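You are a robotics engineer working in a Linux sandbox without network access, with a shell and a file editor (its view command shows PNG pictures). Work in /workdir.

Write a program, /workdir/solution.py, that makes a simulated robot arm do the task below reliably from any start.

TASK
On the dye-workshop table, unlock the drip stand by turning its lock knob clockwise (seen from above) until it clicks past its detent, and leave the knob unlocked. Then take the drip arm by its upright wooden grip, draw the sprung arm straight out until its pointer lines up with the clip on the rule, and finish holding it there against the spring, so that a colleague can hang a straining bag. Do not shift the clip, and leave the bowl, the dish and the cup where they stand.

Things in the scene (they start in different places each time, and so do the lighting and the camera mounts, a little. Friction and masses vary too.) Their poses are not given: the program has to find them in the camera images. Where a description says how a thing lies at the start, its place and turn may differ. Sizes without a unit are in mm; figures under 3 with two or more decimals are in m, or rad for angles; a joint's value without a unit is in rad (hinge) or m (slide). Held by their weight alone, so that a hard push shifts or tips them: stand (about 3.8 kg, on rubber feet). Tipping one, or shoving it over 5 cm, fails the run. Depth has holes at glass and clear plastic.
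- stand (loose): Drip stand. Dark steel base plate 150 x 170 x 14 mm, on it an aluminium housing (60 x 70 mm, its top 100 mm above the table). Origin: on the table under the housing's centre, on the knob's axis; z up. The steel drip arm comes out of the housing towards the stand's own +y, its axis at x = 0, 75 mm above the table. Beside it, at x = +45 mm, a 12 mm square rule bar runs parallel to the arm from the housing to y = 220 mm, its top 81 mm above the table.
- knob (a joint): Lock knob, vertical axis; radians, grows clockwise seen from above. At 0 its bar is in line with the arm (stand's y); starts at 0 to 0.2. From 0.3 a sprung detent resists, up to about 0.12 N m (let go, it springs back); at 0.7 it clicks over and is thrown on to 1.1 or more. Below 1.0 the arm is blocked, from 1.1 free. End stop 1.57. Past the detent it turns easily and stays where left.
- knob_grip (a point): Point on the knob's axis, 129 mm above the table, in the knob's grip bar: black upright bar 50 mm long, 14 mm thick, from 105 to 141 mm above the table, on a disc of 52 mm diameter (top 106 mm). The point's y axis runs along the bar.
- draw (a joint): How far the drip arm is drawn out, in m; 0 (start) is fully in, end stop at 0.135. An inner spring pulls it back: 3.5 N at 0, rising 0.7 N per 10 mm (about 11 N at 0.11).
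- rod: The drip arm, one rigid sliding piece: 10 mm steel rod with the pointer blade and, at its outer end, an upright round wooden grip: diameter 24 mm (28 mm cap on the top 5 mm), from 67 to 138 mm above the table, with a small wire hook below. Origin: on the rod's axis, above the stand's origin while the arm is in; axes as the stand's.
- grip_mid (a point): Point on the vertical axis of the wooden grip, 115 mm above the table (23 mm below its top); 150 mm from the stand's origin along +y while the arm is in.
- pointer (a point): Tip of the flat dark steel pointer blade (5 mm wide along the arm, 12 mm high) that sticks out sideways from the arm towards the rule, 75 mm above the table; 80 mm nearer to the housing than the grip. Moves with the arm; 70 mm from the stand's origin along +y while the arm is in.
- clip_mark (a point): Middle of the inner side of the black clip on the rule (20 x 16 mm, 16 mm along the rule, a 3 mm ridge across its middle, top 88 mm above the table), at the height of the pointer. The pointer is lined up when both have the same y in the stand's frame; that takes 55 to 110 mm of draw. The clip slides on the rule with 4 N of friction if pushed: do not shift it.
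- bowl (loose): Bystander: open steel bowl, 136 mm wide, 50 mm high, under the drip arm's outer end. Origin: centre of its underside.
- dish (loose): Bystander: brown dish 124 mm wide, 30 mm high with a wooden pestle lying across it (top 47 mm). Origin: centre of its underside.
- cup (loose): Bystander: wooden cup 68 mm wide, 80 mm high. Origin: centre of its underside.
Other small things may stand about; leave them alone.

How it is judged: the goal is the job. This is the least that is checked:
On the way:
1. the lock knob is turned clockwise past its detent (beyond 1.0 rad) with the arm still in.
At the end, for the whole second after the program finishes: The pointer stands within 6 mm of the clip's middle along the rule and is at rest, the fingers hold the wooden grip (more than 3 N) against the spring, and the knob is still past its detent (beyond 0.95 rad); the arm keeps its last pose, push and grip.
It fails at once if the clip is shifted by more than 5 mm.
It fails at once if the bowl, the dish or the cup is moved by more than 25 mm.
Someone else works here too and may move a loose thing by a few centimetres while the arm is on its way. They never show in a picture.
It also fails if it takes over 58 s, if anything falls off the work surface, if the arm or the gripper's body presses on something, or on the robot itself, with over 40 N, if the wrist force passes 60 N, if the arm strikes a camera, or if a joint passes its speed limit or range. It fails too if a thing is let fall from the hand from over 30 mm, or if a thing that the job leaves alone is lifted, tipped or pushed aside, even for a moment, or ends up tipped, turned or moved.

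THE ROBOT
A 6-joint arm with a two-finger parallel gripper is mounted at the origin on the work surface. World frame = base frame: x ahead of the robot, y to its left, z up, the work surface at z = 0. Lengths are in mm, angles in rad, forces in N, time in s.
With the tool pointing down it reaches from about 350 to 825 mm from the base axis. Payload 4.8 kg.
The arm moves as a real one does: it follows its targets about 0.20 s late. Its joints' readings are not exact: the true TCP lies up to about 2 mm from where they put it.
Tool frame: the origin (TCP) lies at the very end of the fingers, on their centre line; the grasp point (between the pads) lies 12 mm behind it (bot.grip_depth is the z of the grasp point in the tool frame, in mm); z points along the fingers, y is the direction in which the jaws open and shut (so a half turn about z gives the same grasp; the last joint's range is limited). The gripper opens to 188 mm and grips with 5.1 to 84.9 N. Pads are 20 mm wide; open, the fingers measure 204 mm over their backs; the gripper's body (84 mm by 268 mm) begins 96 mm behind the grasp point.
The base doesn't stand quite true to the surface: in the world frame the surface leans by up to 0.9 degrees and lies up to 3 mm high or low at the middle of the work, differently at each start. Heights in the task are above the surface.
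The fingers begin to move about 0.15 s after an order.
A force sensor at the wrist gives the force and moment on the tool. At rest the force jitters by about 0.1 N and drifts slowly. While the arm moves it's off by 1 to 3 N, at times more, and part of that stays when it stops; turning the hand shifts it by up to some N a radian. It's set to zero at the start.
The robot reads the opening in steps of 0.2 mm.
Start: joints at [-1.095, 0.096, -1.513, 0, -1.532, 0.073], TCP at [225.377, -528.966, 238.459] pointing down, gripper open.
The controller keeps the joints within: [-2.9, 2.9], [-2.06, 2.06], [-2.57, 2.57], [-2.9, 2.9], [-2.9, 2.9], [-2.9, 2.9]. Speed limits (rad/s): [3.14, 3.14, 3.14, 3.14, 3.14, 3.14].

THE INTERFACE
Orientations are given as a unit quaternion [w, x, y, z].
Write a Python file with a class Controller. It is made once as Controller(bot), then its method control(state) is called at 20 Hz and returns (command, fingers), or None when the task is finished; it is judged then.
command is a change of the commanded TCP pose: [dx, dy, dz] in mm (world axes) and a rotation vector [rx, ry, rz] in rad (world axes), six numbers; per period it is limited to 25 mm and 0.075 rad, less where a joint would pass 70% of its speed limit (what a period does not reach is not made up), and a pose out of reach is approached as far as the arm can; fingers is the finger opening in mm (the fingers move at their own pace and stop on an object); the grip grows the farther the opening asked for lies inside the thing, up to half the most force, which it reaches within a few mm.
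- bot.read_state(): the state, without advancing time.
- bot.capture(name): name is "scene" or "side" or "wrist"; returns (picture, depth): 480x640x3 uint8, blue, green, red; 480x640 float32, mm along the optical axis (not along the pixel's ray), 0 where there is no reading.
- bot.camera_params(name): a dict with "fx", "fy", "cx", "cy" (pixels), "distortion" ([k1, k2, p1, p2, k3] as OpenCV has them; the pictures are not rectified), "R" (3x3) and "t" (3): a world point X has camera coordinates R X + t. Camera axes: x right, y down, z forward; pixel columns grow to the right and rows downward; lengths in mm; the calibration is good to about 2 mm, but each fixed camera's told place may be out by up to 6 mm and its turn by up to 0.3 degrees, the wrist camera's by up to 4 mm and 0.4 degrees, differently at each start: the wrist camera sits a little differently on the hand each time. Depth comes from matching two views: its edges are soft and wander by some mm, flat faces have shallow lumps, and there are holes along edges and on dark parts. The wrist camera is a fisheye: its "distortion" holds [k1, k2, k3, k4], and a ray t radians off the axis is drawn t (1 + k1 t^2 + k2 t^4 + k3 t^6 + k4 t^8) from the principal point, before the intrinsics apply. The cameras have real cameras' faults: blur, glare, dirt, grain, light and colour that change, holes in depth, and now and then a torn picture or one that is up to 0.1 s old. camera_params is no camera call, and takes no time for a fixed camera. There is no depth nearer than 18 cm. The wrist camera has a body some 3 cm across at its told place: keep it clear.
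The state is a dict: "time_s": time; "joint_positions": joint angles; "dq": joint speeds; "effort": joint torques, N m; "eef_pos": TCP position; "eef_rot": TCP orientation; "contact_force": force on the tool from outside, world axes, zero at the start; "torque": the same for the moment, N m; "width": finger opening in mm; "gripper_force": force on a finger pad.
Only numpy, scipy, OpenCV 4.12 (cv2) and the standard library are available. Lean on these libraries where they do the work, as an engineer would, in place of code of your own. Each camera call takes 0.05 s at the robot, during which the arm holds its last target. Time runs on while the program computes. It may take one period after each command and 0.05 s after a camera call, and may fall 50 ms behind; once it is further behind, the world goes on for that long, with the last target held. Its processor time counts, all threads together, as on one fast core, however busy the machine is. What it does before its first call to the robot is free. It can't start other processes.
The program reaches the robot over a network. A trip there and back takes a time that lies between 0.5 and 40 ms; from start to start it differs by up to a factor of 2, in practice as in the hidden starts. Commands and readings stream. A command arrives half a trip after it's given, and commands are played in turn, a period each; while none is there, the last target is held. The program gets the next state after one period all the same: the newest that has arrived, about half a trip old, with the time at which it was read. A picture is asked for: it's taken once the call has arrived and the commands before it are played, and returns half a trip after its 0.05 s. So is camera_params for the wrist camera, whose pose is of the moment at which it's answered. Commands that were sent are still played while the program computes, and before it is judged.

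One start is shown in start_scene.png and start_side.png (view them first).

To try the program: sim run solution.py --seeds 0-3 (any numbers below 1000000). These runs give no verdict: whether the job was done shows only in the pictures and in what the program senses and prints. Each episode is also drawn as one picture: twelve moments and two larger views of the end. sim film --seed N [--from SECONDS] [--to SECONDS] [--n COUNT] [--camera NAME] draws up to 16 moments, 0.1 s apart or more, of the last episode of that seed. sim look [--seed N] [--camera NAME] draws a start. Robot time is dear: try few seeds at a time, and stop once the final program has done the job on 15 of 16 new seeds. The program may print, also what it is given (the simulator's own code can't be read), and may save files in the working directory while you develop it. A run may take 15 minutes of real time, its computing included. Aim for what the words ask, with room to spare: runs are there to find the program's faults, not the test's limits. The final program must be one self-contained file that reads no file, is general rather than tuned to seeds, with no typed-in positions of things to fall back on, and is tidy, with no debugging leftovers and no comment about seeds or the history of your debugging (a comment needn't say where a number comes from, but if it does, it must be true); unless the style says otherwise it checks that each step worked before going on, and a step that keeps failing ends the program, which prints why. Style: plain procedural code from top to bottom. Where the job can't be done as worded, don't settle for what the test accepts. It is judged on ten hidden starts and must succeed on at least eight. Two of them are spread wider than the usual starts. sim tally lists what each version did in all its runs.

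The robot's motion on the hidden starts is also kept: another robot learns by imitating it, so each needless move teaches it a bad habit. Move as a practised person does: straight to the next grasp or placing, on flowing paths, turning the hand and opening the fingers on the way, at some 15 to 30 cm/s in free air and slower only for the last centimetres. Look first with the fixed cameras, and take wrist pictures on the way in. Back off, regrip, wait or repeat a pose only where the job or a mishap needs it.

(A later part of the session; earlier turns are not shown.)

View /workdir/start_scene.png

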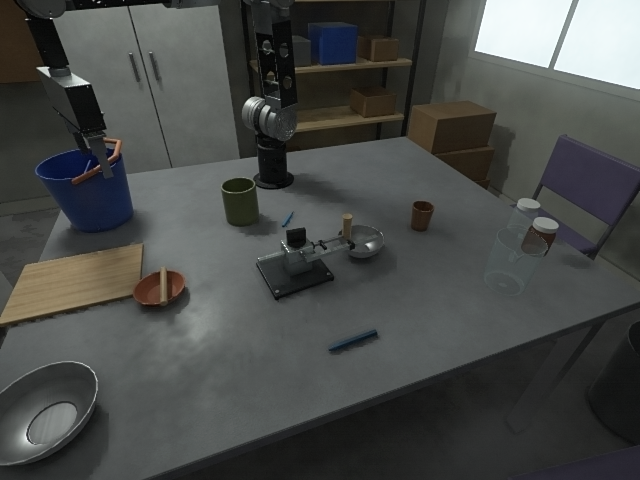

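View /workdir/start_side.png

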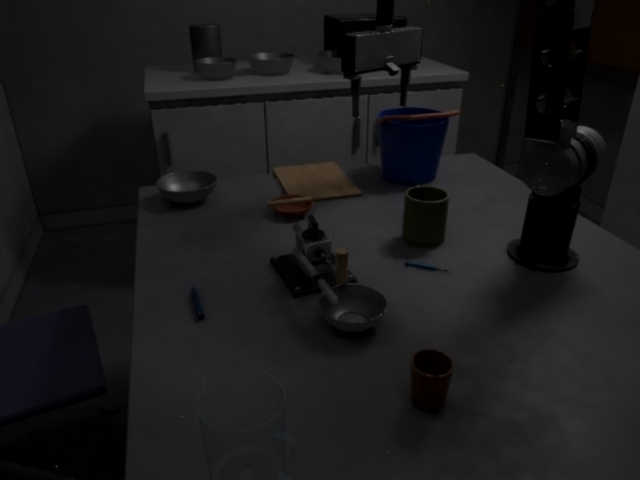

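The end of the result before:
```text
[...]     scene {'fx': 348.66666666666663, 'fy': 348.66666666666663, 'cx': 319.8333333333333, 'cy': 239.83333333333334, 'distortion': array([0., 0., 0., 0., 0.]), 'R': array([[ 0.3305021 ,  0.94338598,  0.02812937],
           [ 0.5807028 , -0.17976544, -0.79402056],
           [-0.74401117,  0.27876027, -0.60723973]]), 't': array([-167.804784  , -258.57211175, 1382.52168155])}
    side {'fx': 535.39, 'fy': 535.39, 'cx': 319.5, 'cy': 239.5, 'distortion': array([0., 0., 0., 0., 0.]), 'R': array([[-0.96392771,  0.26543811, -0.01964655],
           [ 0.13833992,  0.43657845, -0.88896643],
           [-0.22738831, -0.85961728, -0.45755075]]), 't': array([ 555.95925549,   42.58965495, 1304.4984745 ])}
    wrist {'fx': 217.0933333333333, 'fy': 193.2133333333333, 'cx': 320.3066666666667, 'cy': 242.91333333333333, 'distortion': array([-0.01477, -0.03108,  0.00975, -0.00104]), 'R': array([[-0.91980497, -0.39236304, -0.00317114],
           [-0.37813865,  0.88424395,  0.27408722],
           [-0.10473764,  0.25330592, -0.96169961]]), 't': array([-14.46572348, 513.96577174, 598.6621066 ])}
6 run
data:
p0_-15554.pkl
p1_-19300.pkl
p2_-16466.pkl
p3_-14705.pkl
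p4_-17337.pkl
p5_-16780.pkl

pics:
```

```bash
cd /workdir; cat > v1.py <<'E'
import pickle,glob,cv2,numpy as np
fs=sorted(glob.glob('data/p*.pkl'))
rows=[];hs=[]
def cloud(dep,p):
    v,u=np.mgrid[:480,:640]
    X=np.stack([(u-p['cx'])/p['fx']*dep,(v-p['cy'])/p['fy']*dep,dep],-1)
    return (X-p['t'])@p['R']
for f in fs:
    d=pickle.load(open(f,'rb'))
    rows.append(np.hstack([d[n][0][0] for n in('scene','side','wrist')]))
    r=[]
    for n in('scene','side'):
        im,dep=d[n][0];P=cloud(dep,d[n+'_p'])
        h=cv2.applyColorMap(np.clip((P[...,2]+20)*255/170,0,255).astype('u1'),cv2.COLORMAP_TURBO);h[dep==0]=0
        r.append(h)
    hs.append(np.hstack(r))
cv2.imwrite('a.png',np.vstack(rows[:3]));cv2.imwrite('b.png',np.vstack(rows[3:]));cv2.imwrite('c.png',np.vstack(hs[:3]))
E
python3 v1.py
```

View /workdir/a.png

View /workdir/b.png

View /workdir/c.png

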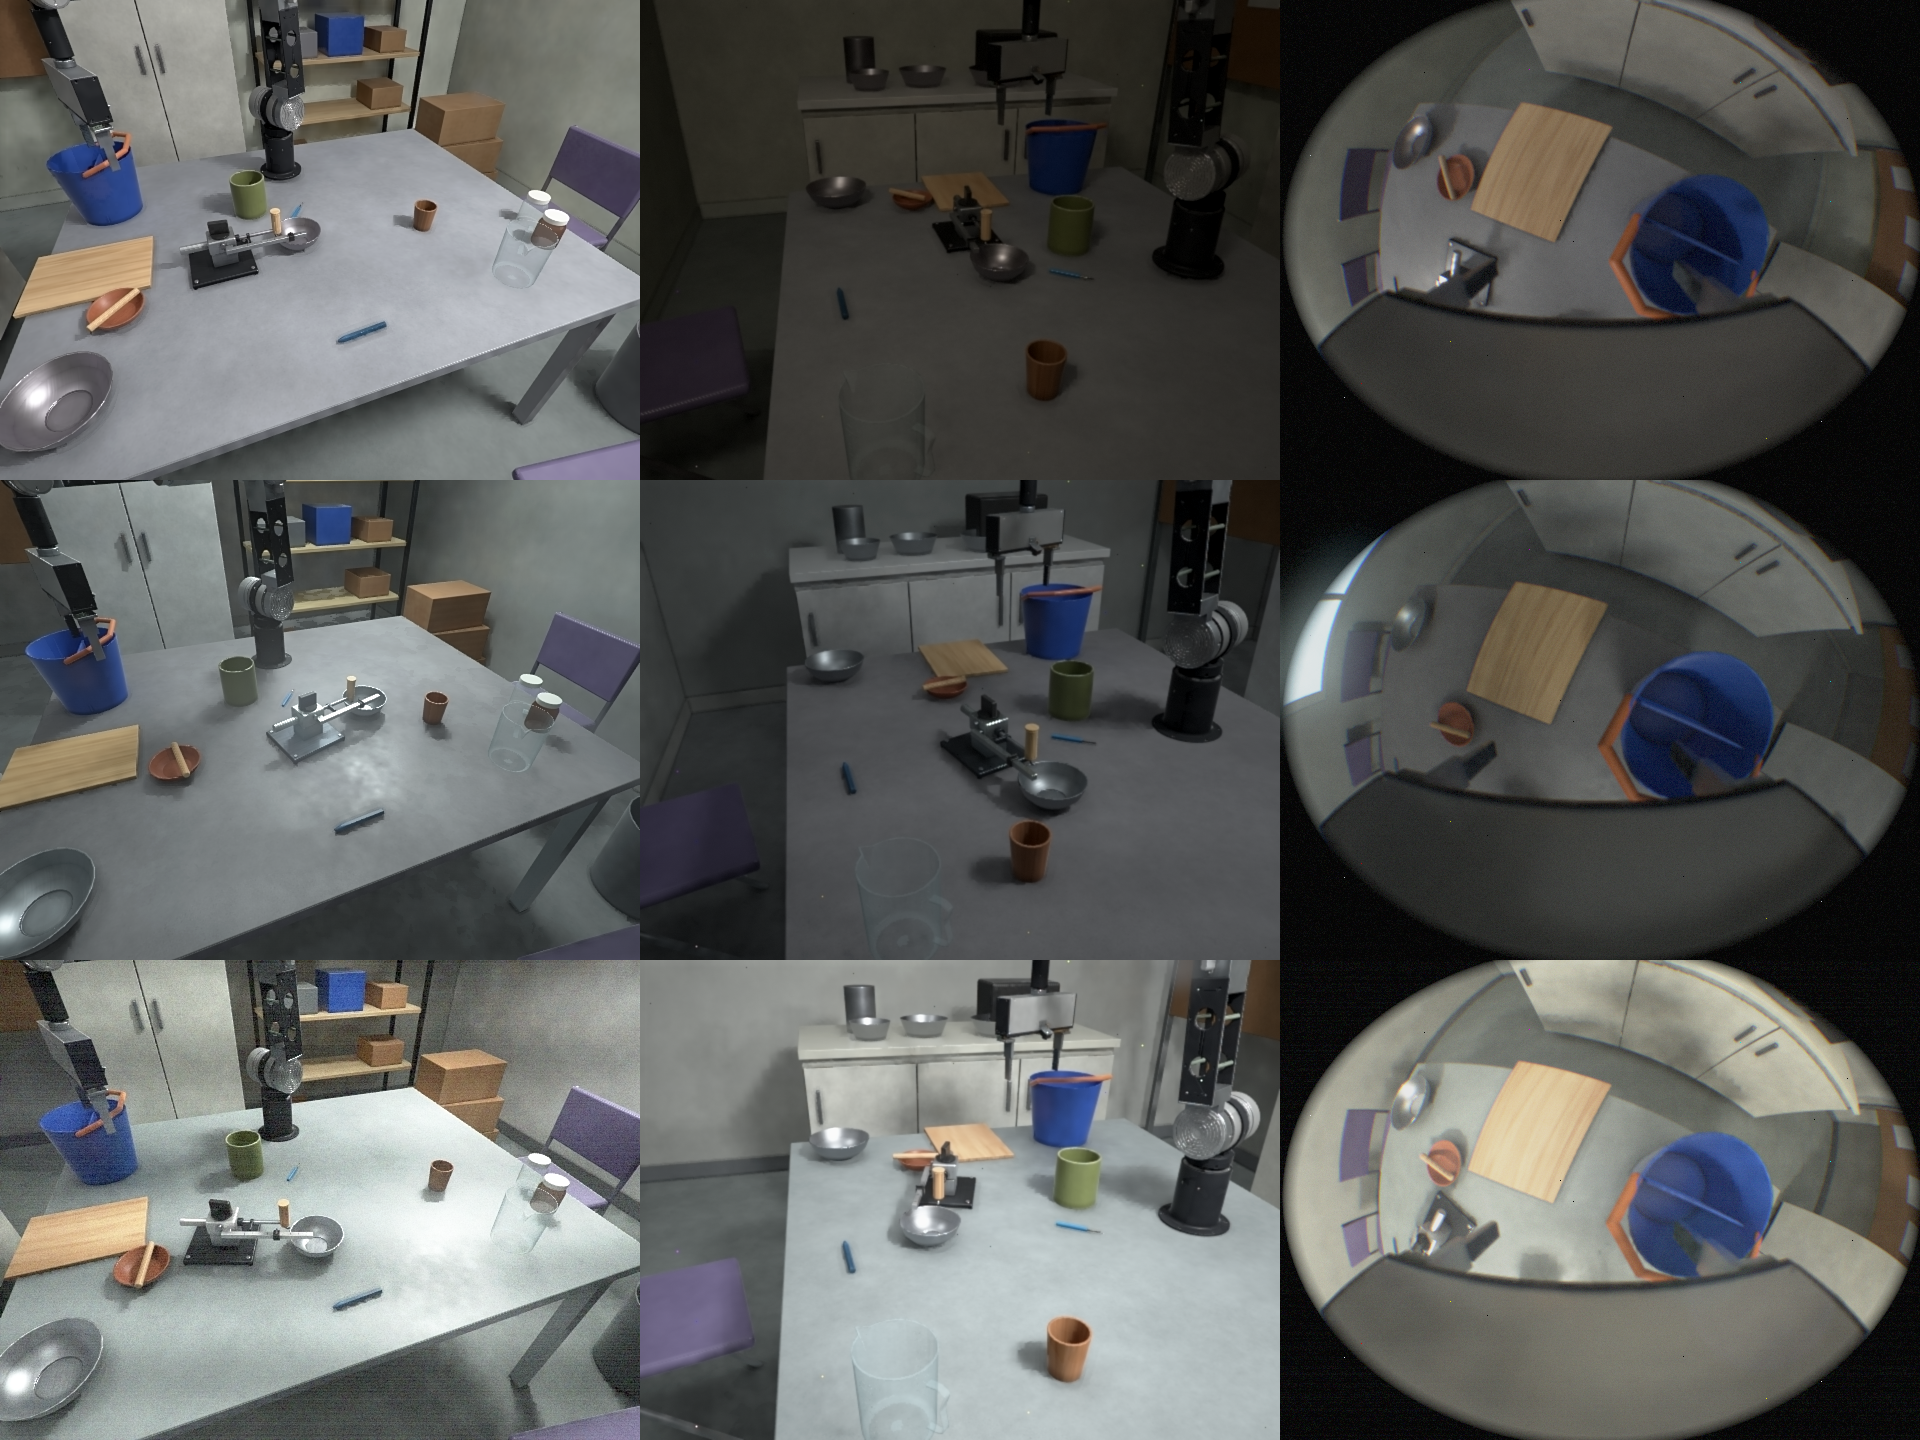

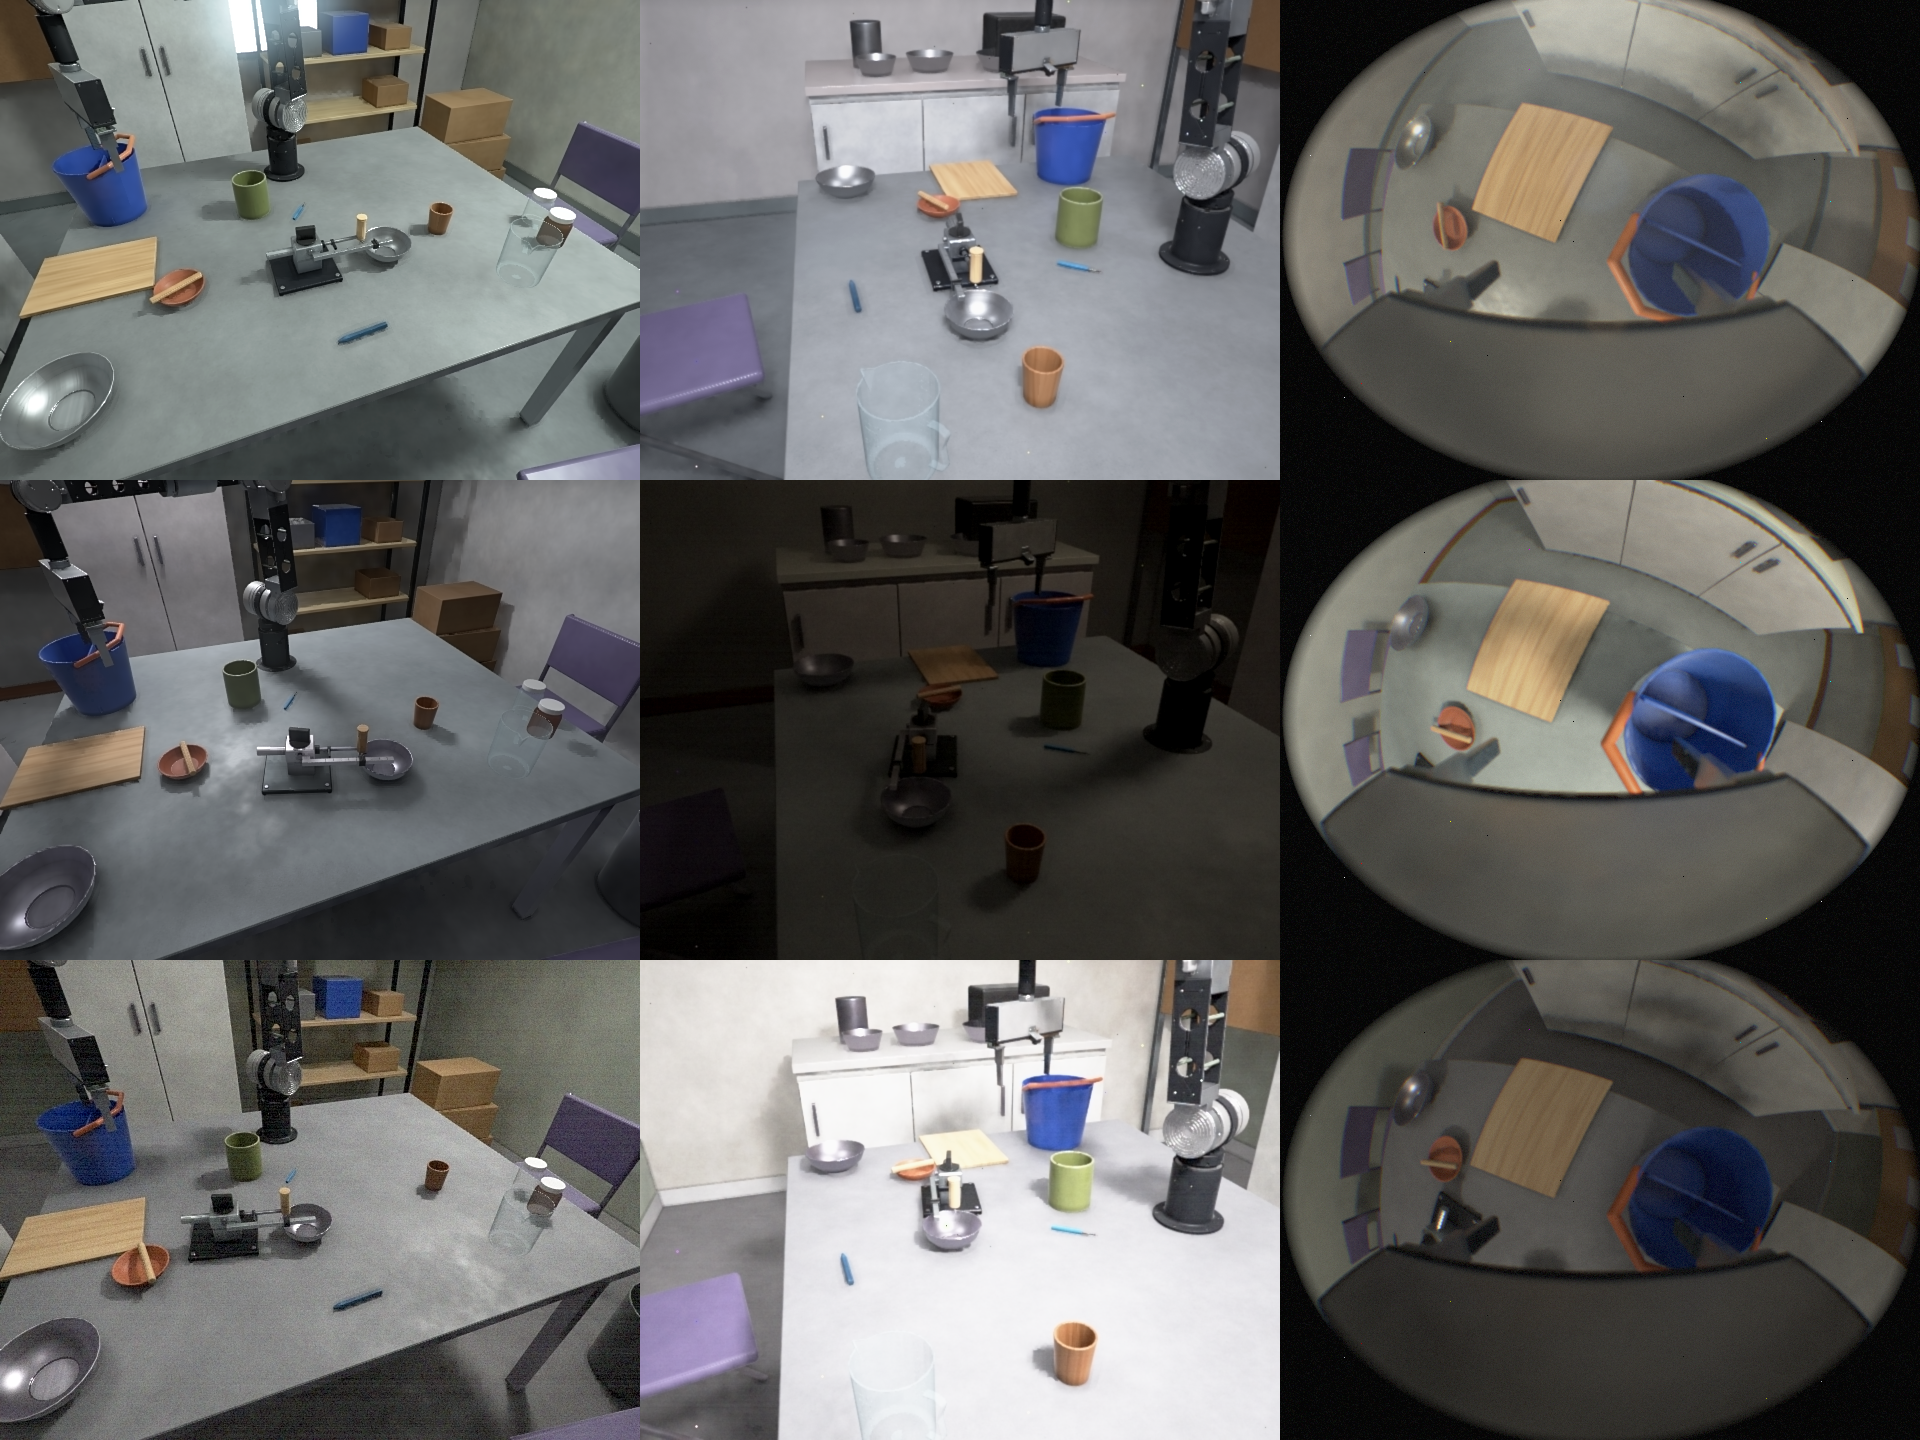

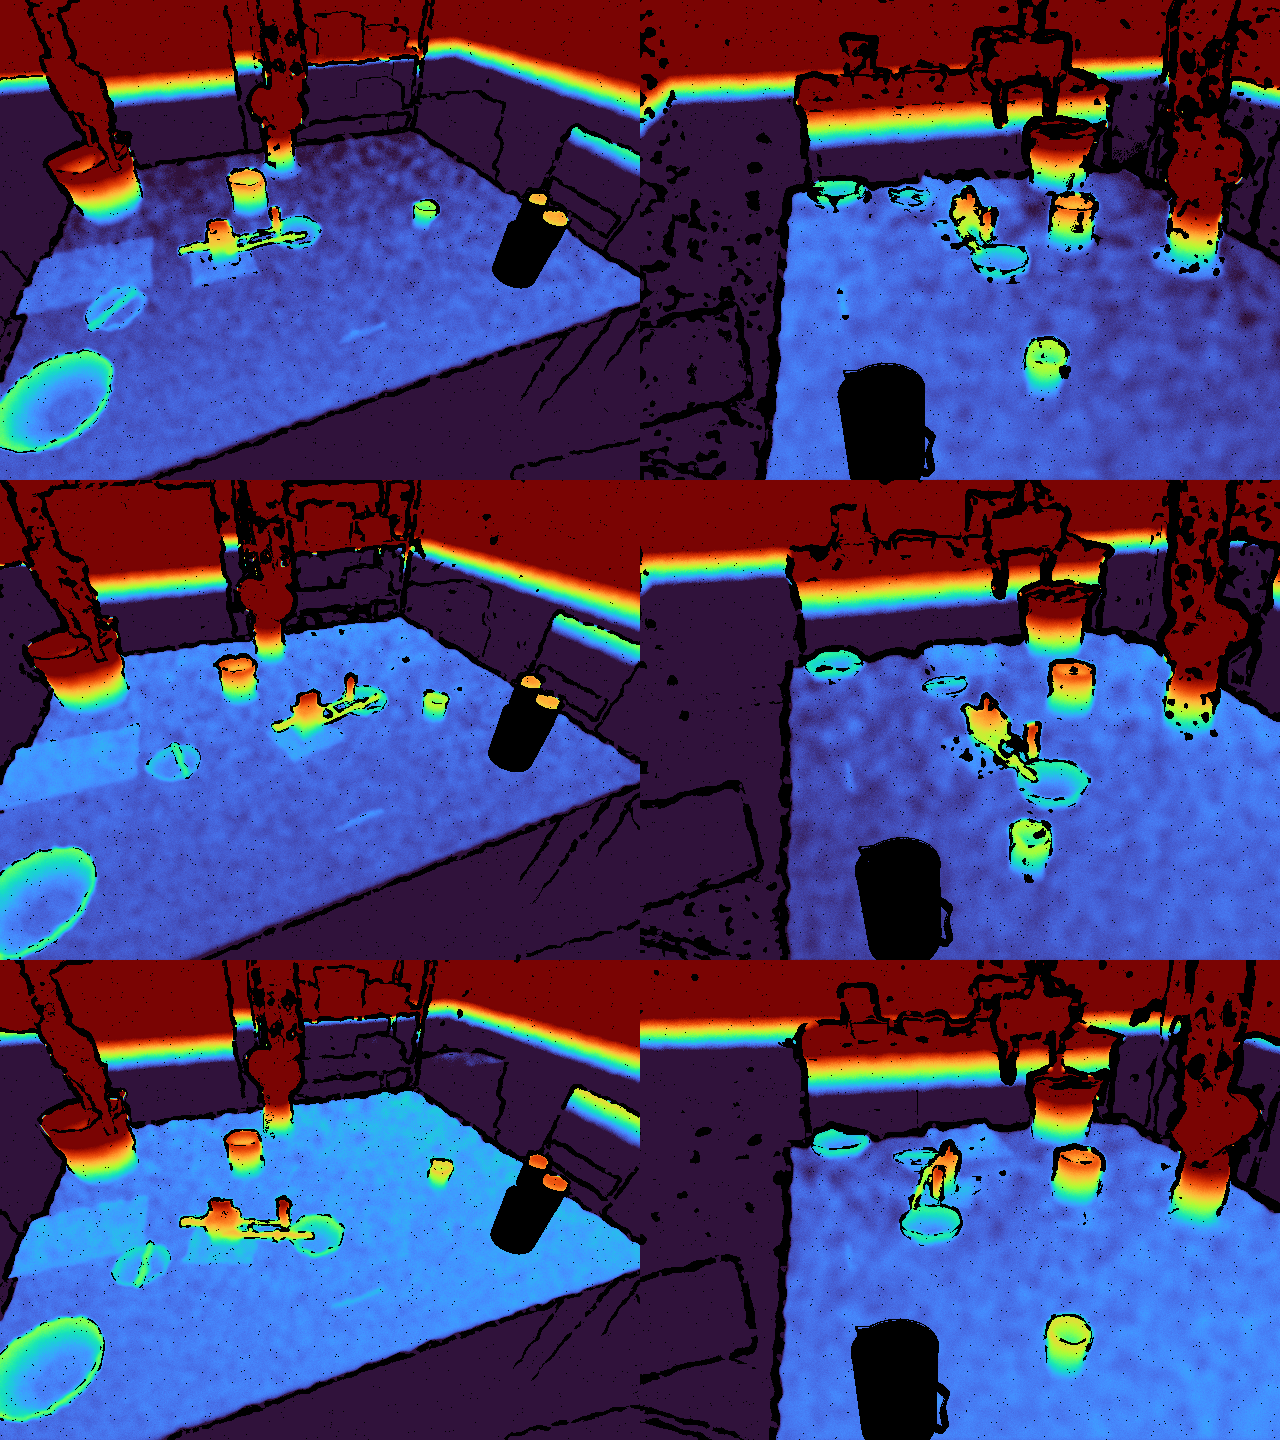

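```bash
cd /workdir; cat > v2.py <<'E'
import pickle,glob,cv2,numpy as np
from scipy.spatial.transform import Rotation as Ro
fs=sorted(glob.glob('data/p*.pkl'))
cs=[(250,250),(330,235),(260,265),(335,255),(335,275),(255,265)]
o=[]
for f,(u,v) in zip(fs,cs):
    d=pickle.load(open(f,'rb'))
    o.append(cv2.resize(d['scene'][0][0][v-55:v+55,u-95:u+95],None,fx=5,fy=5,interpolation=cv2.INTER_CUBIC))
    s=d['state'];Rt=Ro.from_quat(s['eef_rot'],scalar_first=True).as_matrix();p=d['wrist_p']
    print(Rt.T@(-p['R'].T@p['t']-s['eef_pos']));print((Rt.T@p['R'].T).round(3))
    print([(-d[n+'_p']['R'].T@d[n+'_p']['t']).round() for n in('scene','side')])
print(Rt)
cv2.imwrite('a.png',np.vstack([np.hstack(o[i:i+2]) for i in(0,2,4)]))
dep=d['wrist'][0][1];h=cv2.applyColorMap(np.clip(dep/3,0,255).astype('u1'),cv2.COLORMAP_TURBO);h[dep==0]=0
cv2.imwrite('b.png',np.hstack([d['wrist'][0][0],h]))
E
python3 v2.py
```

View /workdir/a.png

View /workdir/b.png

```text
[  84.07921139   17.26112198 -204.06395328]
[[-0.001 -0.965 -0.261]
 [ 1.    -0.001  0.   ]
 [-0.    -0.261  0.965]]
[array([1237., -265.,  651.]), array([814., 974., 621.])]
[  84.1018327    17.26397865 -204.04301504]
[[-0.001 -0.965 -0.261]
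 [ 1.    -0.001  0.   ]
 [-0.    -0.261  0.965]]
[array([1238., -274.,  611.]), array([851., 967., 624.])]
[  84.1022772    17.2557504  -204.01868142]
[[-0.001 -0.965 -0.261]
 [ 1.    -0.001  0.   ]
 [-0.    -0.261  0.965]]
[array([1228., -259.,  658.]), array([844., 947., 625.])]
[  84.0841004    17.2903143  -204.06789744]
[[-0.001 -0.965 -0.261]
 [ 1.    -0.001  0.   ]
 [-0.    -0.261  0.965]]
[array([1245., -254.,  642.]), array([838., 964., 661.])]
[  84.02923498   17.26266341 -203.29037211]
[[-0.001 -0.965 -0.262]
 [ 1.    -0.001  0.   ]
 [-0.    -0.262  0.965]]
[array([1249., -236.,  642.]), array([865., 941., 641.])]
[  84.06933173   17.19974175 -203.6183301 ]
[[-0.    -0.965 -0.261]
 [ 1.    -0.001  0.   ]
 [-0.    -0.261  0.965]]
[array([1234., -274.,  639.]), array([827., 955., 646.])]
[[ 0.39281066 -0.9196172  -0.00199763]
 [-0.91952556 -0.39280069  0.01343036]
 [-0.01313546 -0.00343871 -0.99990781]]
```

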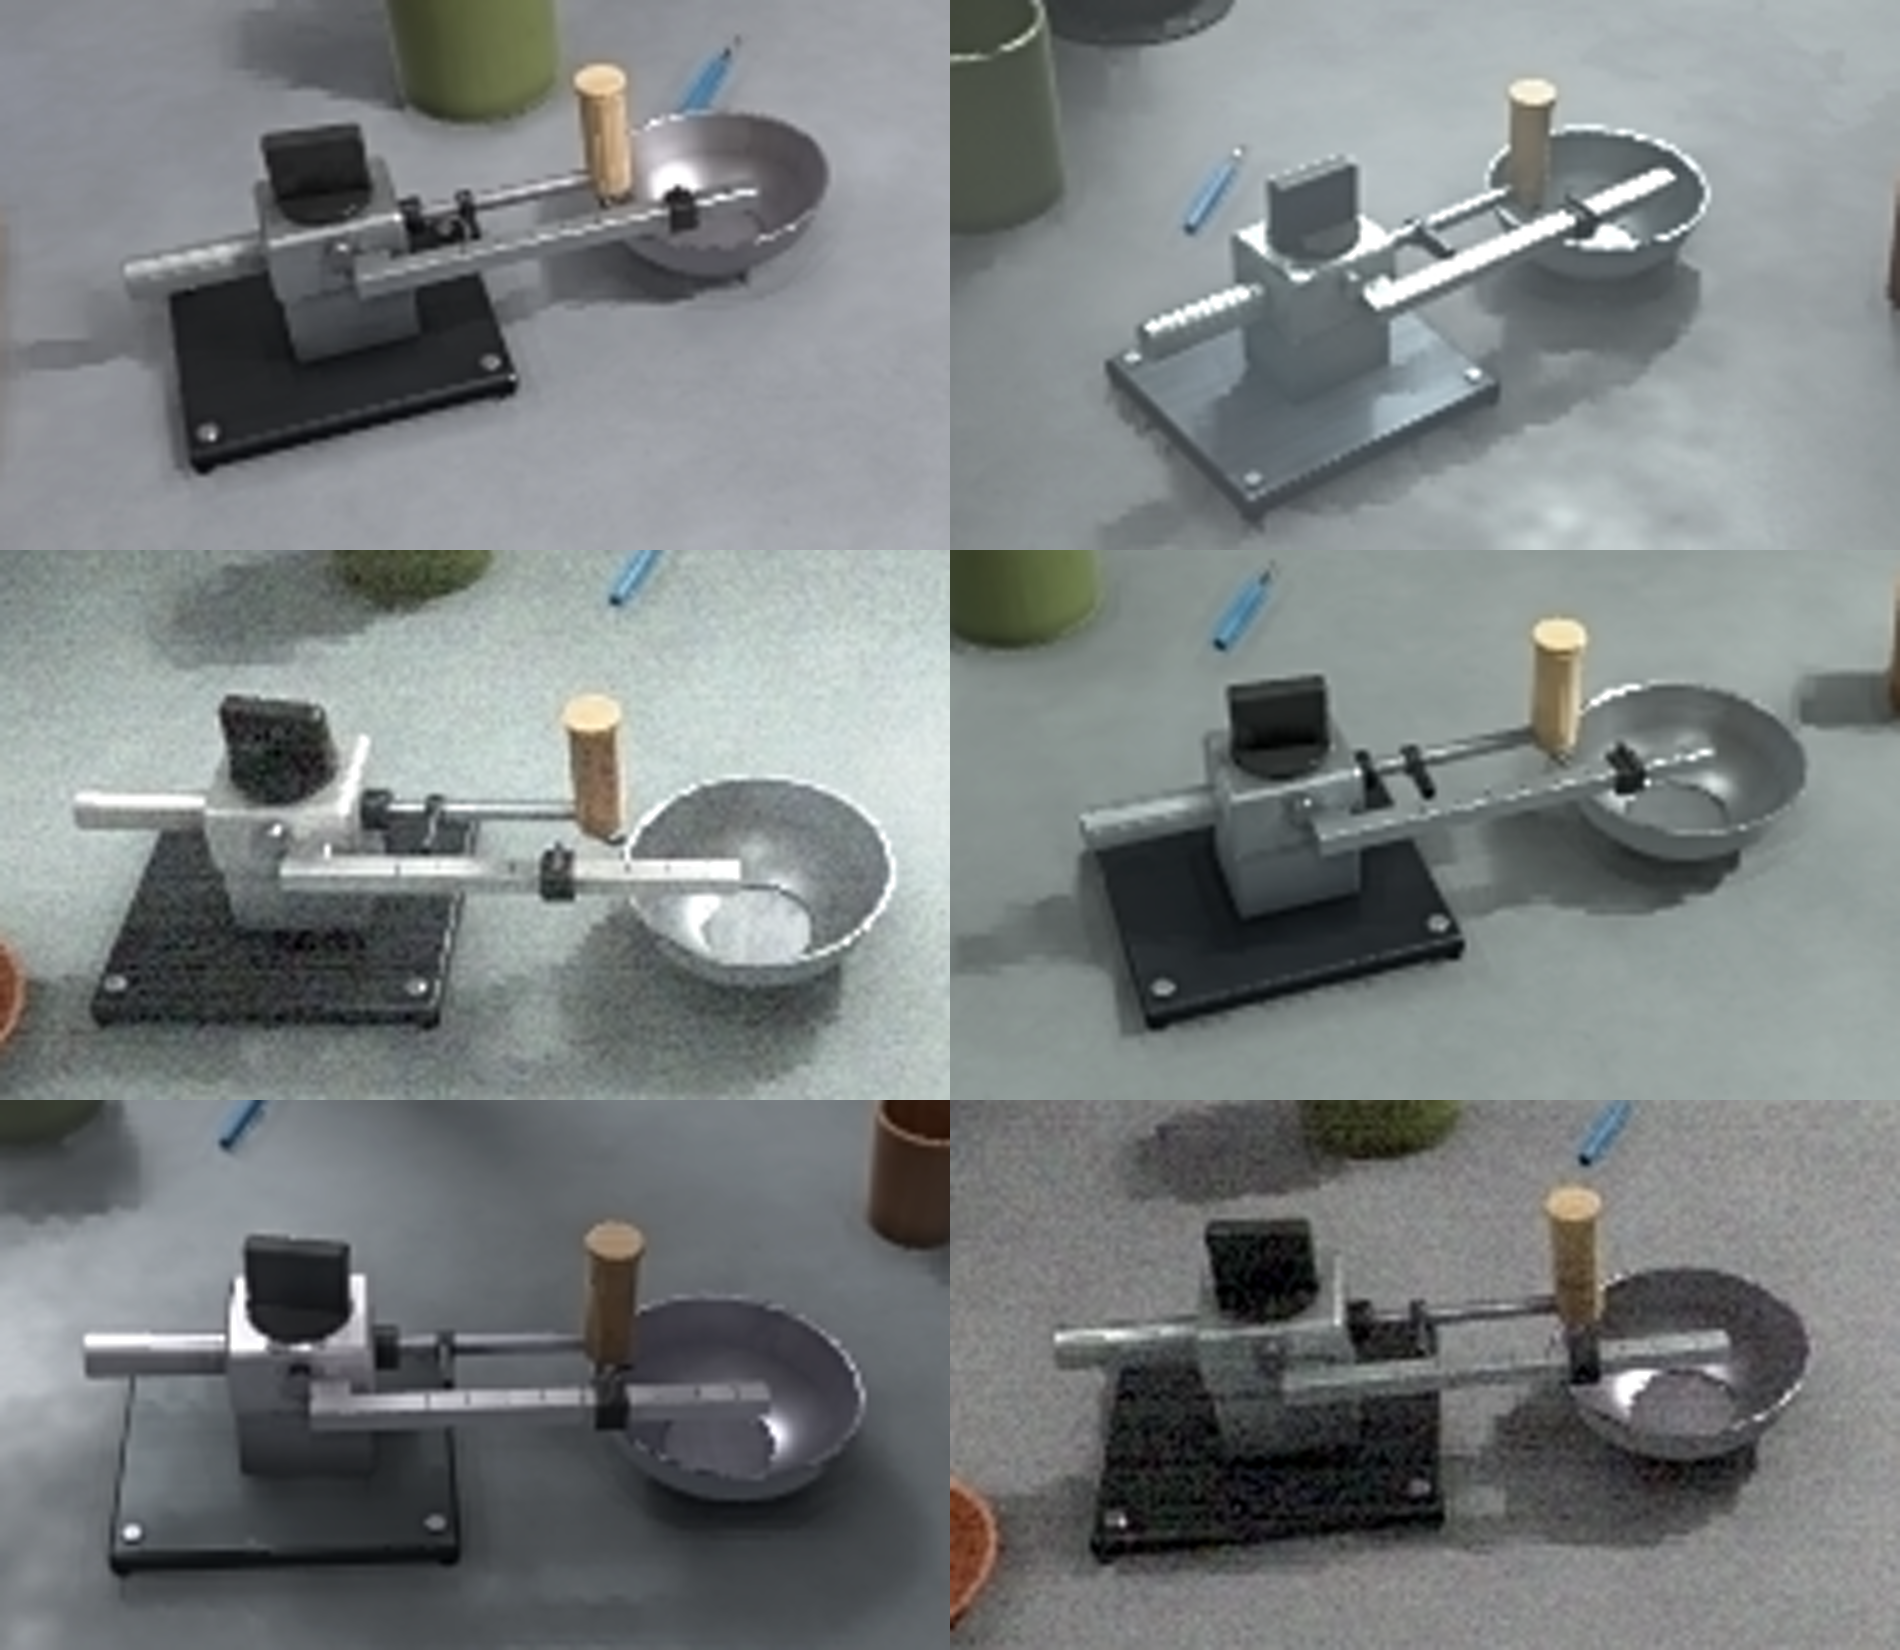

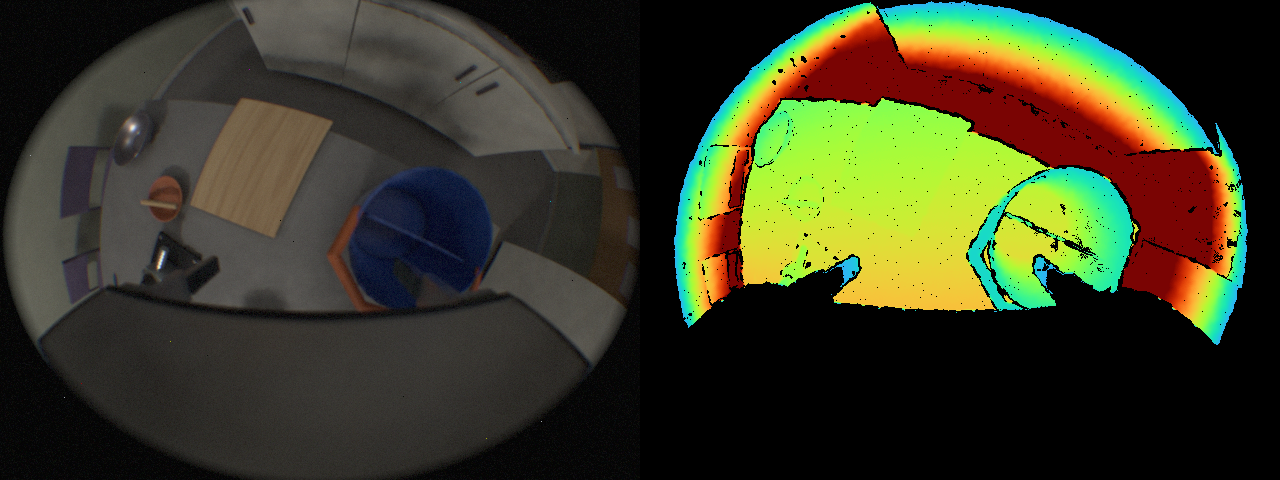

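```bash
cd /workdir; cat > per0.py <<'E'
import cv2,numpy as np
from scipy.optimize import least_squares
from scipy.spatial.transform import Rotation as Ro
def cloud(dep,p):
    v,u=np.nonzero(dep);z=dep[v,u]
    X=np.stack([(u-p['cx'])/p['fx']*z,(v-p['cy'])/p['fy']*z,z],-1)
    return (X-p['t'])@p['R']
def table(P):
    r=np.hypot(P[:,0],P[:,1])
    Q=P[(r>300)&(r<900)&(P[:,0]>200)&(abs(P[:,2])<30)][::15]
    A=np.c_[Q[:,:2],np.ones(len(Q))];k=np.ones(len(Q),bool)
    for tol in(10,6,4,4):
        c=np.linalg.lstsq(A[k],Q[k,2],rcond=None)[0];k=abs(A@c-Q[:,2])<tol
    return c
BOX=np.array([[0,0,57,30,35,43],[45,105,75,6,115,6],[0,0,123,7,25,18],[0,90,75,4.5,55,4.5],[0,-70,75,9,35,9]],float)
def sdf(Q):
    d=abs(Q[:,None]-BOX[:,:3])-BOX[:,3:]
    d=np.linalg.norm(np.maximum(d,0),axis=2)+np.minimum(d.max(2),0)
    o=[d]
    for y,r,z0,z1 in((150,12,67,138),(0,26,98,106)):
        e=np.c_[np.hypot(Q[:,0],Q[:,1]-y)-r,abs(Q[:,2]-(z0+z1)/2)-(z1-z0)/2]
        o.append((np.linalg.norm(np.maximum(e,0),axis=1)+np.minimum(e.max(1),0))[:,None])
    return np.hstack(o)
def loc(P,x):
    c,s=np.cos(x[3]),np.sin(x[3]);return (P-x[:3])@np.array([[c,-s,0],[s,c,0],[0,0,1]])
def coarse(P):
    C=6;x0,y0,nx,ny=0,-900,180,300
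    ij=((P[:,:2]-(x0,y0))/C).round().astype(int);ok=(ij>=0).all(1)&(ij<(nx,ny)).all(1)
    L=[]
    for a,b in((60,105),(112,150),(160,260)):
        m=np.zeros((nx,ny),'f4');k=ok&(P[:,2]>a)&(P[:,2]<b);m[ij[k,0],ij[k,1]]=1;L.append(m)
    L=np.dstack(L)
    n=28;g=np.mgrid[-n:n+1,-n:n+1].reshape(2,-1).T*C;best=[]
    for yaw in np.radians(np.arange(0,360,6)):
        q=loc(np.c_[g,np.zeros(len(g))],np.array([0,0,0,yaw]))+(0,60,0)
        near=(abs(q[:,0]-10)<75)&(abs(q[:,1]-60)<170)
        T=[]
        for z in(78,128):
            d=sdf(q+(0,0,z)).min(1);T.append(np.where(d<6,1. if z<100 else 2.,np.where(near&(d>14),-.7,0)))
        T.append(-1.*near)
        T=np.stack(T,-1).reshape(2*n+1,2*n+1,3).astype('f4')
        S=cv2.matchTemplate(L,T,cv2.TM_CCORR);_,m,_,(j,i)=cv2.minMaxLoc(S)
        best.append((m,x0+(i+n)*C+60*np.sin(yaw),y0+(j+n)*C-60*np.cos(yaw),yaw))
    best.sort(reverse=True);b=best[0]
    print([round(x[0]) for x in best[:2]],[round(x[0]) for x in best if np.hypot(x[1]-b[1],x[2]-b[2])>40 or np.cos(x[3]-b[3])<.9][:1])
    return np.array([b[1],b[2],0,b[3]])
def fit(P,x):
    for tol in(15,8):
        Q=loc(P,x);k=(Q[:,2]>58)&(abs(Q[:,0])<90)&(abs(Q[:,1]-60)<200);R=P[k];R=R[abs(sdf(Q[k]).min(1))<tol]
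        x=least_squares(lambda x:sdf(loc(R,x)).min(1),x,loss='soft_l1',f_scale=2,x_scale=[1,1,1,.01]).x
    return x
if __name__=='__main__':
    import pickle,glob
    W=[]
    for f in sorted(glob.glob('data/p*.pkl')):
        d=pickle.load(open(f,'rb'))
        for n in('scene','side'):
          for i in (0,1):
            P=cloud(d[n][i][1],d[n+'_p']);c=table(P);P[:,2]-=P[:,:2]@c[:2]+c[2]
            x0=coarse(P);x=fit(P,x0);print(n,c.round(4),x0.round(2),x.round(3))
            if n=='scene':Q=loc(P,x);W.append(Q[(abs(Q[:,0])<110)&(abs(Q[:,1]-70)<220)&(Q[:,2]<160)])
    Q=np.vstack(W);im=np.zeros((1250,1400,3),'u1');Q=Q[np.argsort(Q[:,2])]
    col=cv2.applyColorMap(np.clip(Q[:,2]*255/150,0,255).astype('u1')[:,None],cv2.COLORMAP_TURBO)[:,0]
    for a in(0,1):
      for b in (0,1):
        im[((Q[:,0]+110)*3).astype(int)+a,((Q[:,1]+150)*3).astype(int)+b]=col
        im[(1180-Q[:,2]*3).astype(int).clip(0,1240)+a,((Q[:,1]+150)*3).astype(int)+b]=col
    for y in range(-150,300,50):cv2.line(im,((y+150)*3,0),((y+150)*3,1250),(255,255,255))
    cv2.imwrite('a.png',im)
E
python3 per0.py
```

View /workdir/a.png

```text
[317, 299] [164]
scene [ 1.3100e-02  2.1000e-03 -1.2634e+01] [ 468. -276.    0.    0.] [ 4.73262e+02 -2.74603e+02 -3.05900e+00  4.10000e-02]
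[330, 326] [180]
scene [ 1.28000e-02  1.90000e-03 -1.24366e+01] [ 468. -276.    0.    0.] [ 4.74122e+02 -2.75316e+02 -2.29800e+00  4.90000e-02]
[243, 235] [140]
side [ 1.4900e-02 -2.9000e-03 -9.4368e+00] [ 4.7427e+02 -2.8167e+02  0.0000e+00  1.0000e-01] [ 4.72018e+02 -2.78574e+02 -1.50800e+00  6.10000e-02]
[236, 232] [174]
side [ 1.4900e-02 -2.4000e-03 -9.7074e+00] [ 468. -288.    0.    0.] [ 4.71585e+02 -2.81756e+02 -9.03000e-01  6.40000e-02]
[342, 309] [172]
scene [-1.3900e-02  9.0000e-04  8.8455e+00] [ 5.1054e+02 -2.7060e+01  0.0000e+00  3.1000e-01] [ 5.10189e+02 -2.53660e+01 -3.49000e+00  2.81000e-01]
[342, 304] [179]
scene [-1.4100e-02  1.2000e-03  8.9582e+00] [ 5.1054e+02 -2.1060e+01  0.0000e+00  3.1000e-01] [ 5.09618e+02 -2.45540e+01 -1.95000e+00  2.83000e-01]
[314, 308] [191]
side [-1.5000e-02 -1.5000e-03  5.1554e+00] [ 5.0454e+02 -3.3060e+01  0.0000e+00  3.1000e-01] [ 5.03424e+02 -2.81720e+01 -1.89500e+00  2.91000e-01]
[320, 308] [205]
side [-1.5700e-02 -2.0000e-03  5.5764e+00] [ 5.0454e+02 -3.3060e+01  0.0000e+00  3.1000e-01] [ 5.03232e+02 -2.61740e+01 -2.93400e+00  3.01000e-01]
[386, 313] [192]
scene [-6.80000e-03  1.09000e-02  1.56856e+01] [ 545.46 -267.06    0.      5.97] [ 549.224 -268.539   -2.262    5.955]
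[373, 302] [175]
scene [-6.70000e-03  1.07000e-02  1.57316e+01] [ 545.46 -267.06    0.      5.97] [ 550.015 -268.022   -1.965    5.958]
[239, 222] [121]
side [-5.8000e-03  1.0400e-02  5.9763e+00] [ 545.6  -264.81    0.      5.86] [ 545.626 -261.883   -1.375    5.844]
[228, 224] [118]
side [-6.4000e-03  9.0000e-03  6.6068e+00] [ 545.6  -264.81    0.      5.86] [ 543.966 -263.102   -3.366    5.863]
[326, 268] [172]
scene [ 1.7000e-03  1.5400e-02 -3.4143e+00] [570. -72.   0.   0.] [ 5.69708e+02 -7.47410e+01 -2.88900e+00 -1.20000e-02]
[337, 284] [183]
scene [ 1.8000e-03  1.5300e-02 -3.6658e+00] [570. -66.   0.   0.] [ 5.69543e+02 -7.24300e+01 -2.72600e+00 -9.00000e-03]
[295, 274] [212]
side [ 7.7000e-03  1.2000e-02 -8.4481e+00] [582. -72.   0.   0.] [ 5.81868e+02 -7.01590e+01 -2.40600e+00 -6.00000e-03]
[316, 300] [203]
side [ 7.4000e-03  1.2000e-02 -8.3092e+00] [582. -72.   0.   0.] [ 5.81965e+02 -6.92320e+01 -1.60000e+00 -8.00000e-03]
[333, 296] [187]
scene [-1.2300e-02 -1.8000e-03  9.7987e+00] [611.46 -75.06   0.     5.97] [ 6.15128e+02 -7.82820e+01  1.05000e-01  6.00500e+00]
[339, 309] [167]
scene [-1.25000e-02 -1.90000e-03  1.00833e+01] [611.46 -75.06   0.     5.97] [ 6.14264e+02 -7.72230e+01 -3.77000e-01  6.00000e+00]
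[256, 230] [132]
side [-1.2600e-02 -2.0000e-03  4.7147e+00] [623.46 -87.06   0.     5.97] [623.772 -84.533  -1.823   5.966]
[250, 230] [155]
side [-1.1800e-02 -1.5000e-03  4.0212e+00] [623.46 -87.06   0.     5.97] [627.276 -83.362  -1.182   5.977]
[343, 338] [176]
scene [-0.0044  0.0093  4.0107] [ 533.73 -263.67    0.      6.18] [ 531.464 -262.484   -2.234    6.124]
[330, 328] [172]
scene [-0.0048  0.0097  4.4425] [ 533.73 -263.67    0.      6.18] [ 531.412 -261.906   -2.103    6.122]
[193, 187] [129]
side [-1.3000e-03  1.3000e-02 -1.3492e+00] [ 539.73 -263.67    0.      6.18] [ 531.695 -265.404   -3.431    6.135]
[201, 184] [133]
side [-6.0000e-04  1.3700e-02 -1.9056e+00] [ 539.73 -257.67    0.      6.18] [ 539.496 -264.561   -1.006    6.194]
```

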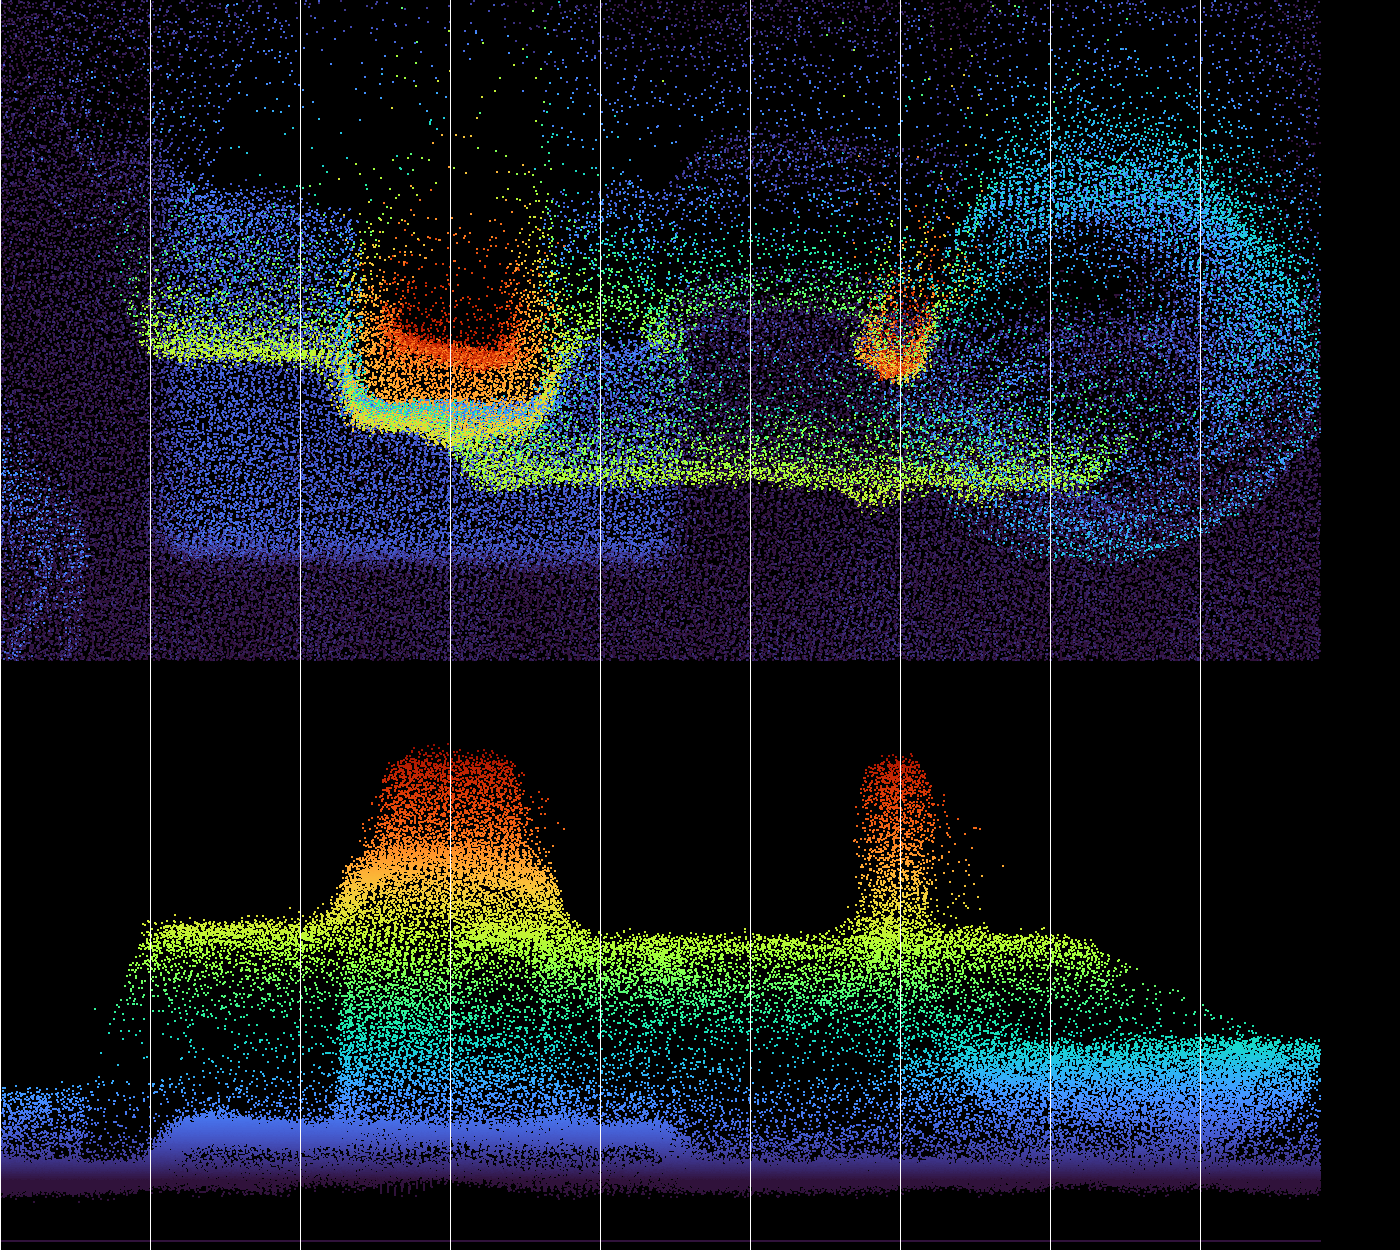

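```bash
cd /workdir; cat > probe2.py <<E
$(sed '/^if __name__/,$d' per0.py)
import pickle,time
def yawof(s):
    R=Ro.from_quat(s['eef_rot'],scalar_first=True).as_matrix();return np.arctan2(R[1,0],R[0,0])
class Controller:
    def __init__(s,bot):
        s.bot=bot;s.g=s.run();s.log=[];s.pics=[]
    def control(s,st):
        s.st=st
        r=next(s.g,None)
        s.log.append((st,s.c.copy()))
        if r is None: pickle.dump((s.log,s.pics,s.x,s.pl),open('data/f%d.pkl'%s.x[0],'wb'))
        return r
    def pic(s,tag,n='wrist'):
        a=s.bot.read_state();im=s.bot.capture(n);b=s.bot.read_state();p=s.bot.camera_params(n);c=s.bot.read_state()
        s.pics.append((tag,n,im,p,a,b,c));print(tag,a['time_s'],b['time_s'],c['time_s'])
    def go(s,t,T,w,pics=()):
        a=s.c.copy();n=int(T*20)
        for i in range(1,n+1):
            u=i/n;q=a+(np.array(t)-a)*(3*u*u-2*u**3);d=q-s.c;s.c=q
            if i in pics:s.pic('mov')
            yield np.r_[d[:3],0,0,d[3]],w
    def run(s):
        b=s.bot;s.c=np.r_[s.st['eef_pos'],yawof(s.st)]
        s.pic('start','scene');P=cloud(s.pics[0][2][1],s.pics[0][3]);c=s.pl=table(P);P[:,2]-=P[:,:2]@c[:2]+c[2]
        x=s.x=fit(P,coarse(P));x[3]=(x[3]+np.pi)%(2*np.pi)-np.pi;print(x,b.read_state()['time_s'])
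        ey=np.array([-np.sin(x[3]),np.cos(x[3])]);Y=x[3]+np.pi/2
        yield from s.go([*x[:2],200,Y],3,60,(35,45,52))
        yield from s.go(s.c,.6,60);s.pic('h200');s.pic('h200','scene')
        yield from s.go([*x[:2],160,Y],.6,60);yield from s.go(s.c,.6,60);s.pic('h160')
        yield from s.go([*x[:2],160,Y-1.5],1.6,60);yield from s.go(s.c,.6,60);s.pic('turned')
        yield from s.go([*(x[:2]+150*ey),160,x[3]],1,60);yield from s.go(s.c,.6,60);s.pic('grip');s.pic('grip','scene')
        yield from s.go(s.c,1.5,0);s.pic('shut')
E
sim run probe2.py --seeds 0-2; ls data
```

```text
seed 0: ran (12.81 s, 0.38 s of it while the program computed)
  peaks (forces smoothed over 0.04 s; joint_speed as a share of its limit): {'wrist_N': 3.38, 'joint_speed': 0.44}
  printed:
    start 0.0 0.0667 0.0667
    [386, 313] [192]
    [ 5.49224094e+02 -2.68538874e+02 -2.26249621e+00 -3.28203057e-01] 0.45
    mov 2.15 2.225 2.25
    mov 2.75 2.8333 2.85
    mov 3.2 3.275 3.3
    h200 4.35 4.425 4.45
    h200 4.45 4.525 4.525
    h160 5.725 5.8 5.825
    turned 8.025 8.1083 8.125
    grip 9.725 9.8083 9.825
    grip 9.825 9.9 9.9
    shut 11.4 11.4833 11.5
seed 1: ran (12.72 s, 0.43 s of it while the program computed)
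  peaks (forces smoothed over 0.04 s; joint_speed as a share of its limit): {'wrist_N': 4.5, 'joint_speed': 0.44}
  printed:
    start 0.0 0.0583 0.0583
    [342, 309] [172]
    [ 5.10188828e+02 -2.53662628e+01 -3.49008566e+00  2.80922726e-01] 0.4917
    mov 2.1917 2.2583 2.2833
    mov 2.7833 2.85 2.8667
    mov 3.2167 3.2833 3.3
    h200 4.35 4.4167 4.4417
    h200 4.4417 4.5083 4.5083
    h160 5.7083 5.775 5.7917
    turned 7.9917 8.0583 8.075
    grip 9.675 9.75 9.7667
    grip 9.7667 9.8333 9.8333
    shut 11.3333 11.4 11.4167
seed 2: ran (12.83 s, 0.38 s of it while the program computed)
  peaks (forces smoothed over 0.04 s; joint_speed as a share of its limit): {'wrist_N': 4.74, 'joint_speed': 0.44}
  printed:
    start 0.0 0.0667 0.0667
    [326, 268] [172]
    [ 5.69707890e+02 -7.47409863e+01 -2.88877253e+00 -1.22366741e-02] 0.4417
    mov 2.1417 2.2167 2.2417
    mov 2.7417 2.8167 2.8417
    mov 3.1917 3.2667 3.2917
    h200 4.3417 4.425 4.45
    h200 4.45 4.525 4.525
    h160 5.725 5.8083 5.8333
    turned 8.0333 8.1167 8.1417
    grip 9.7417 9.825 9.85
    grip 9.85 9.925 9.925
    shut 11.425 11.5 11.525
seed 0 drawn, picture: /workdir/pics/film_9_0.png
seed 1 drawn, picture: /workdir/pics/film_9_1.png
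seed 2 drawn, picture: /workdir/pics/film_9_2.png
3 run
f510.pkl
f549.pkl
f569.pkl
p0_-15554.pkl
p1_-19300.pkl
p2_-16466.pkl
p3_-14705.pkl
p4_-17337.pkl
p5_-16780.pkl
```

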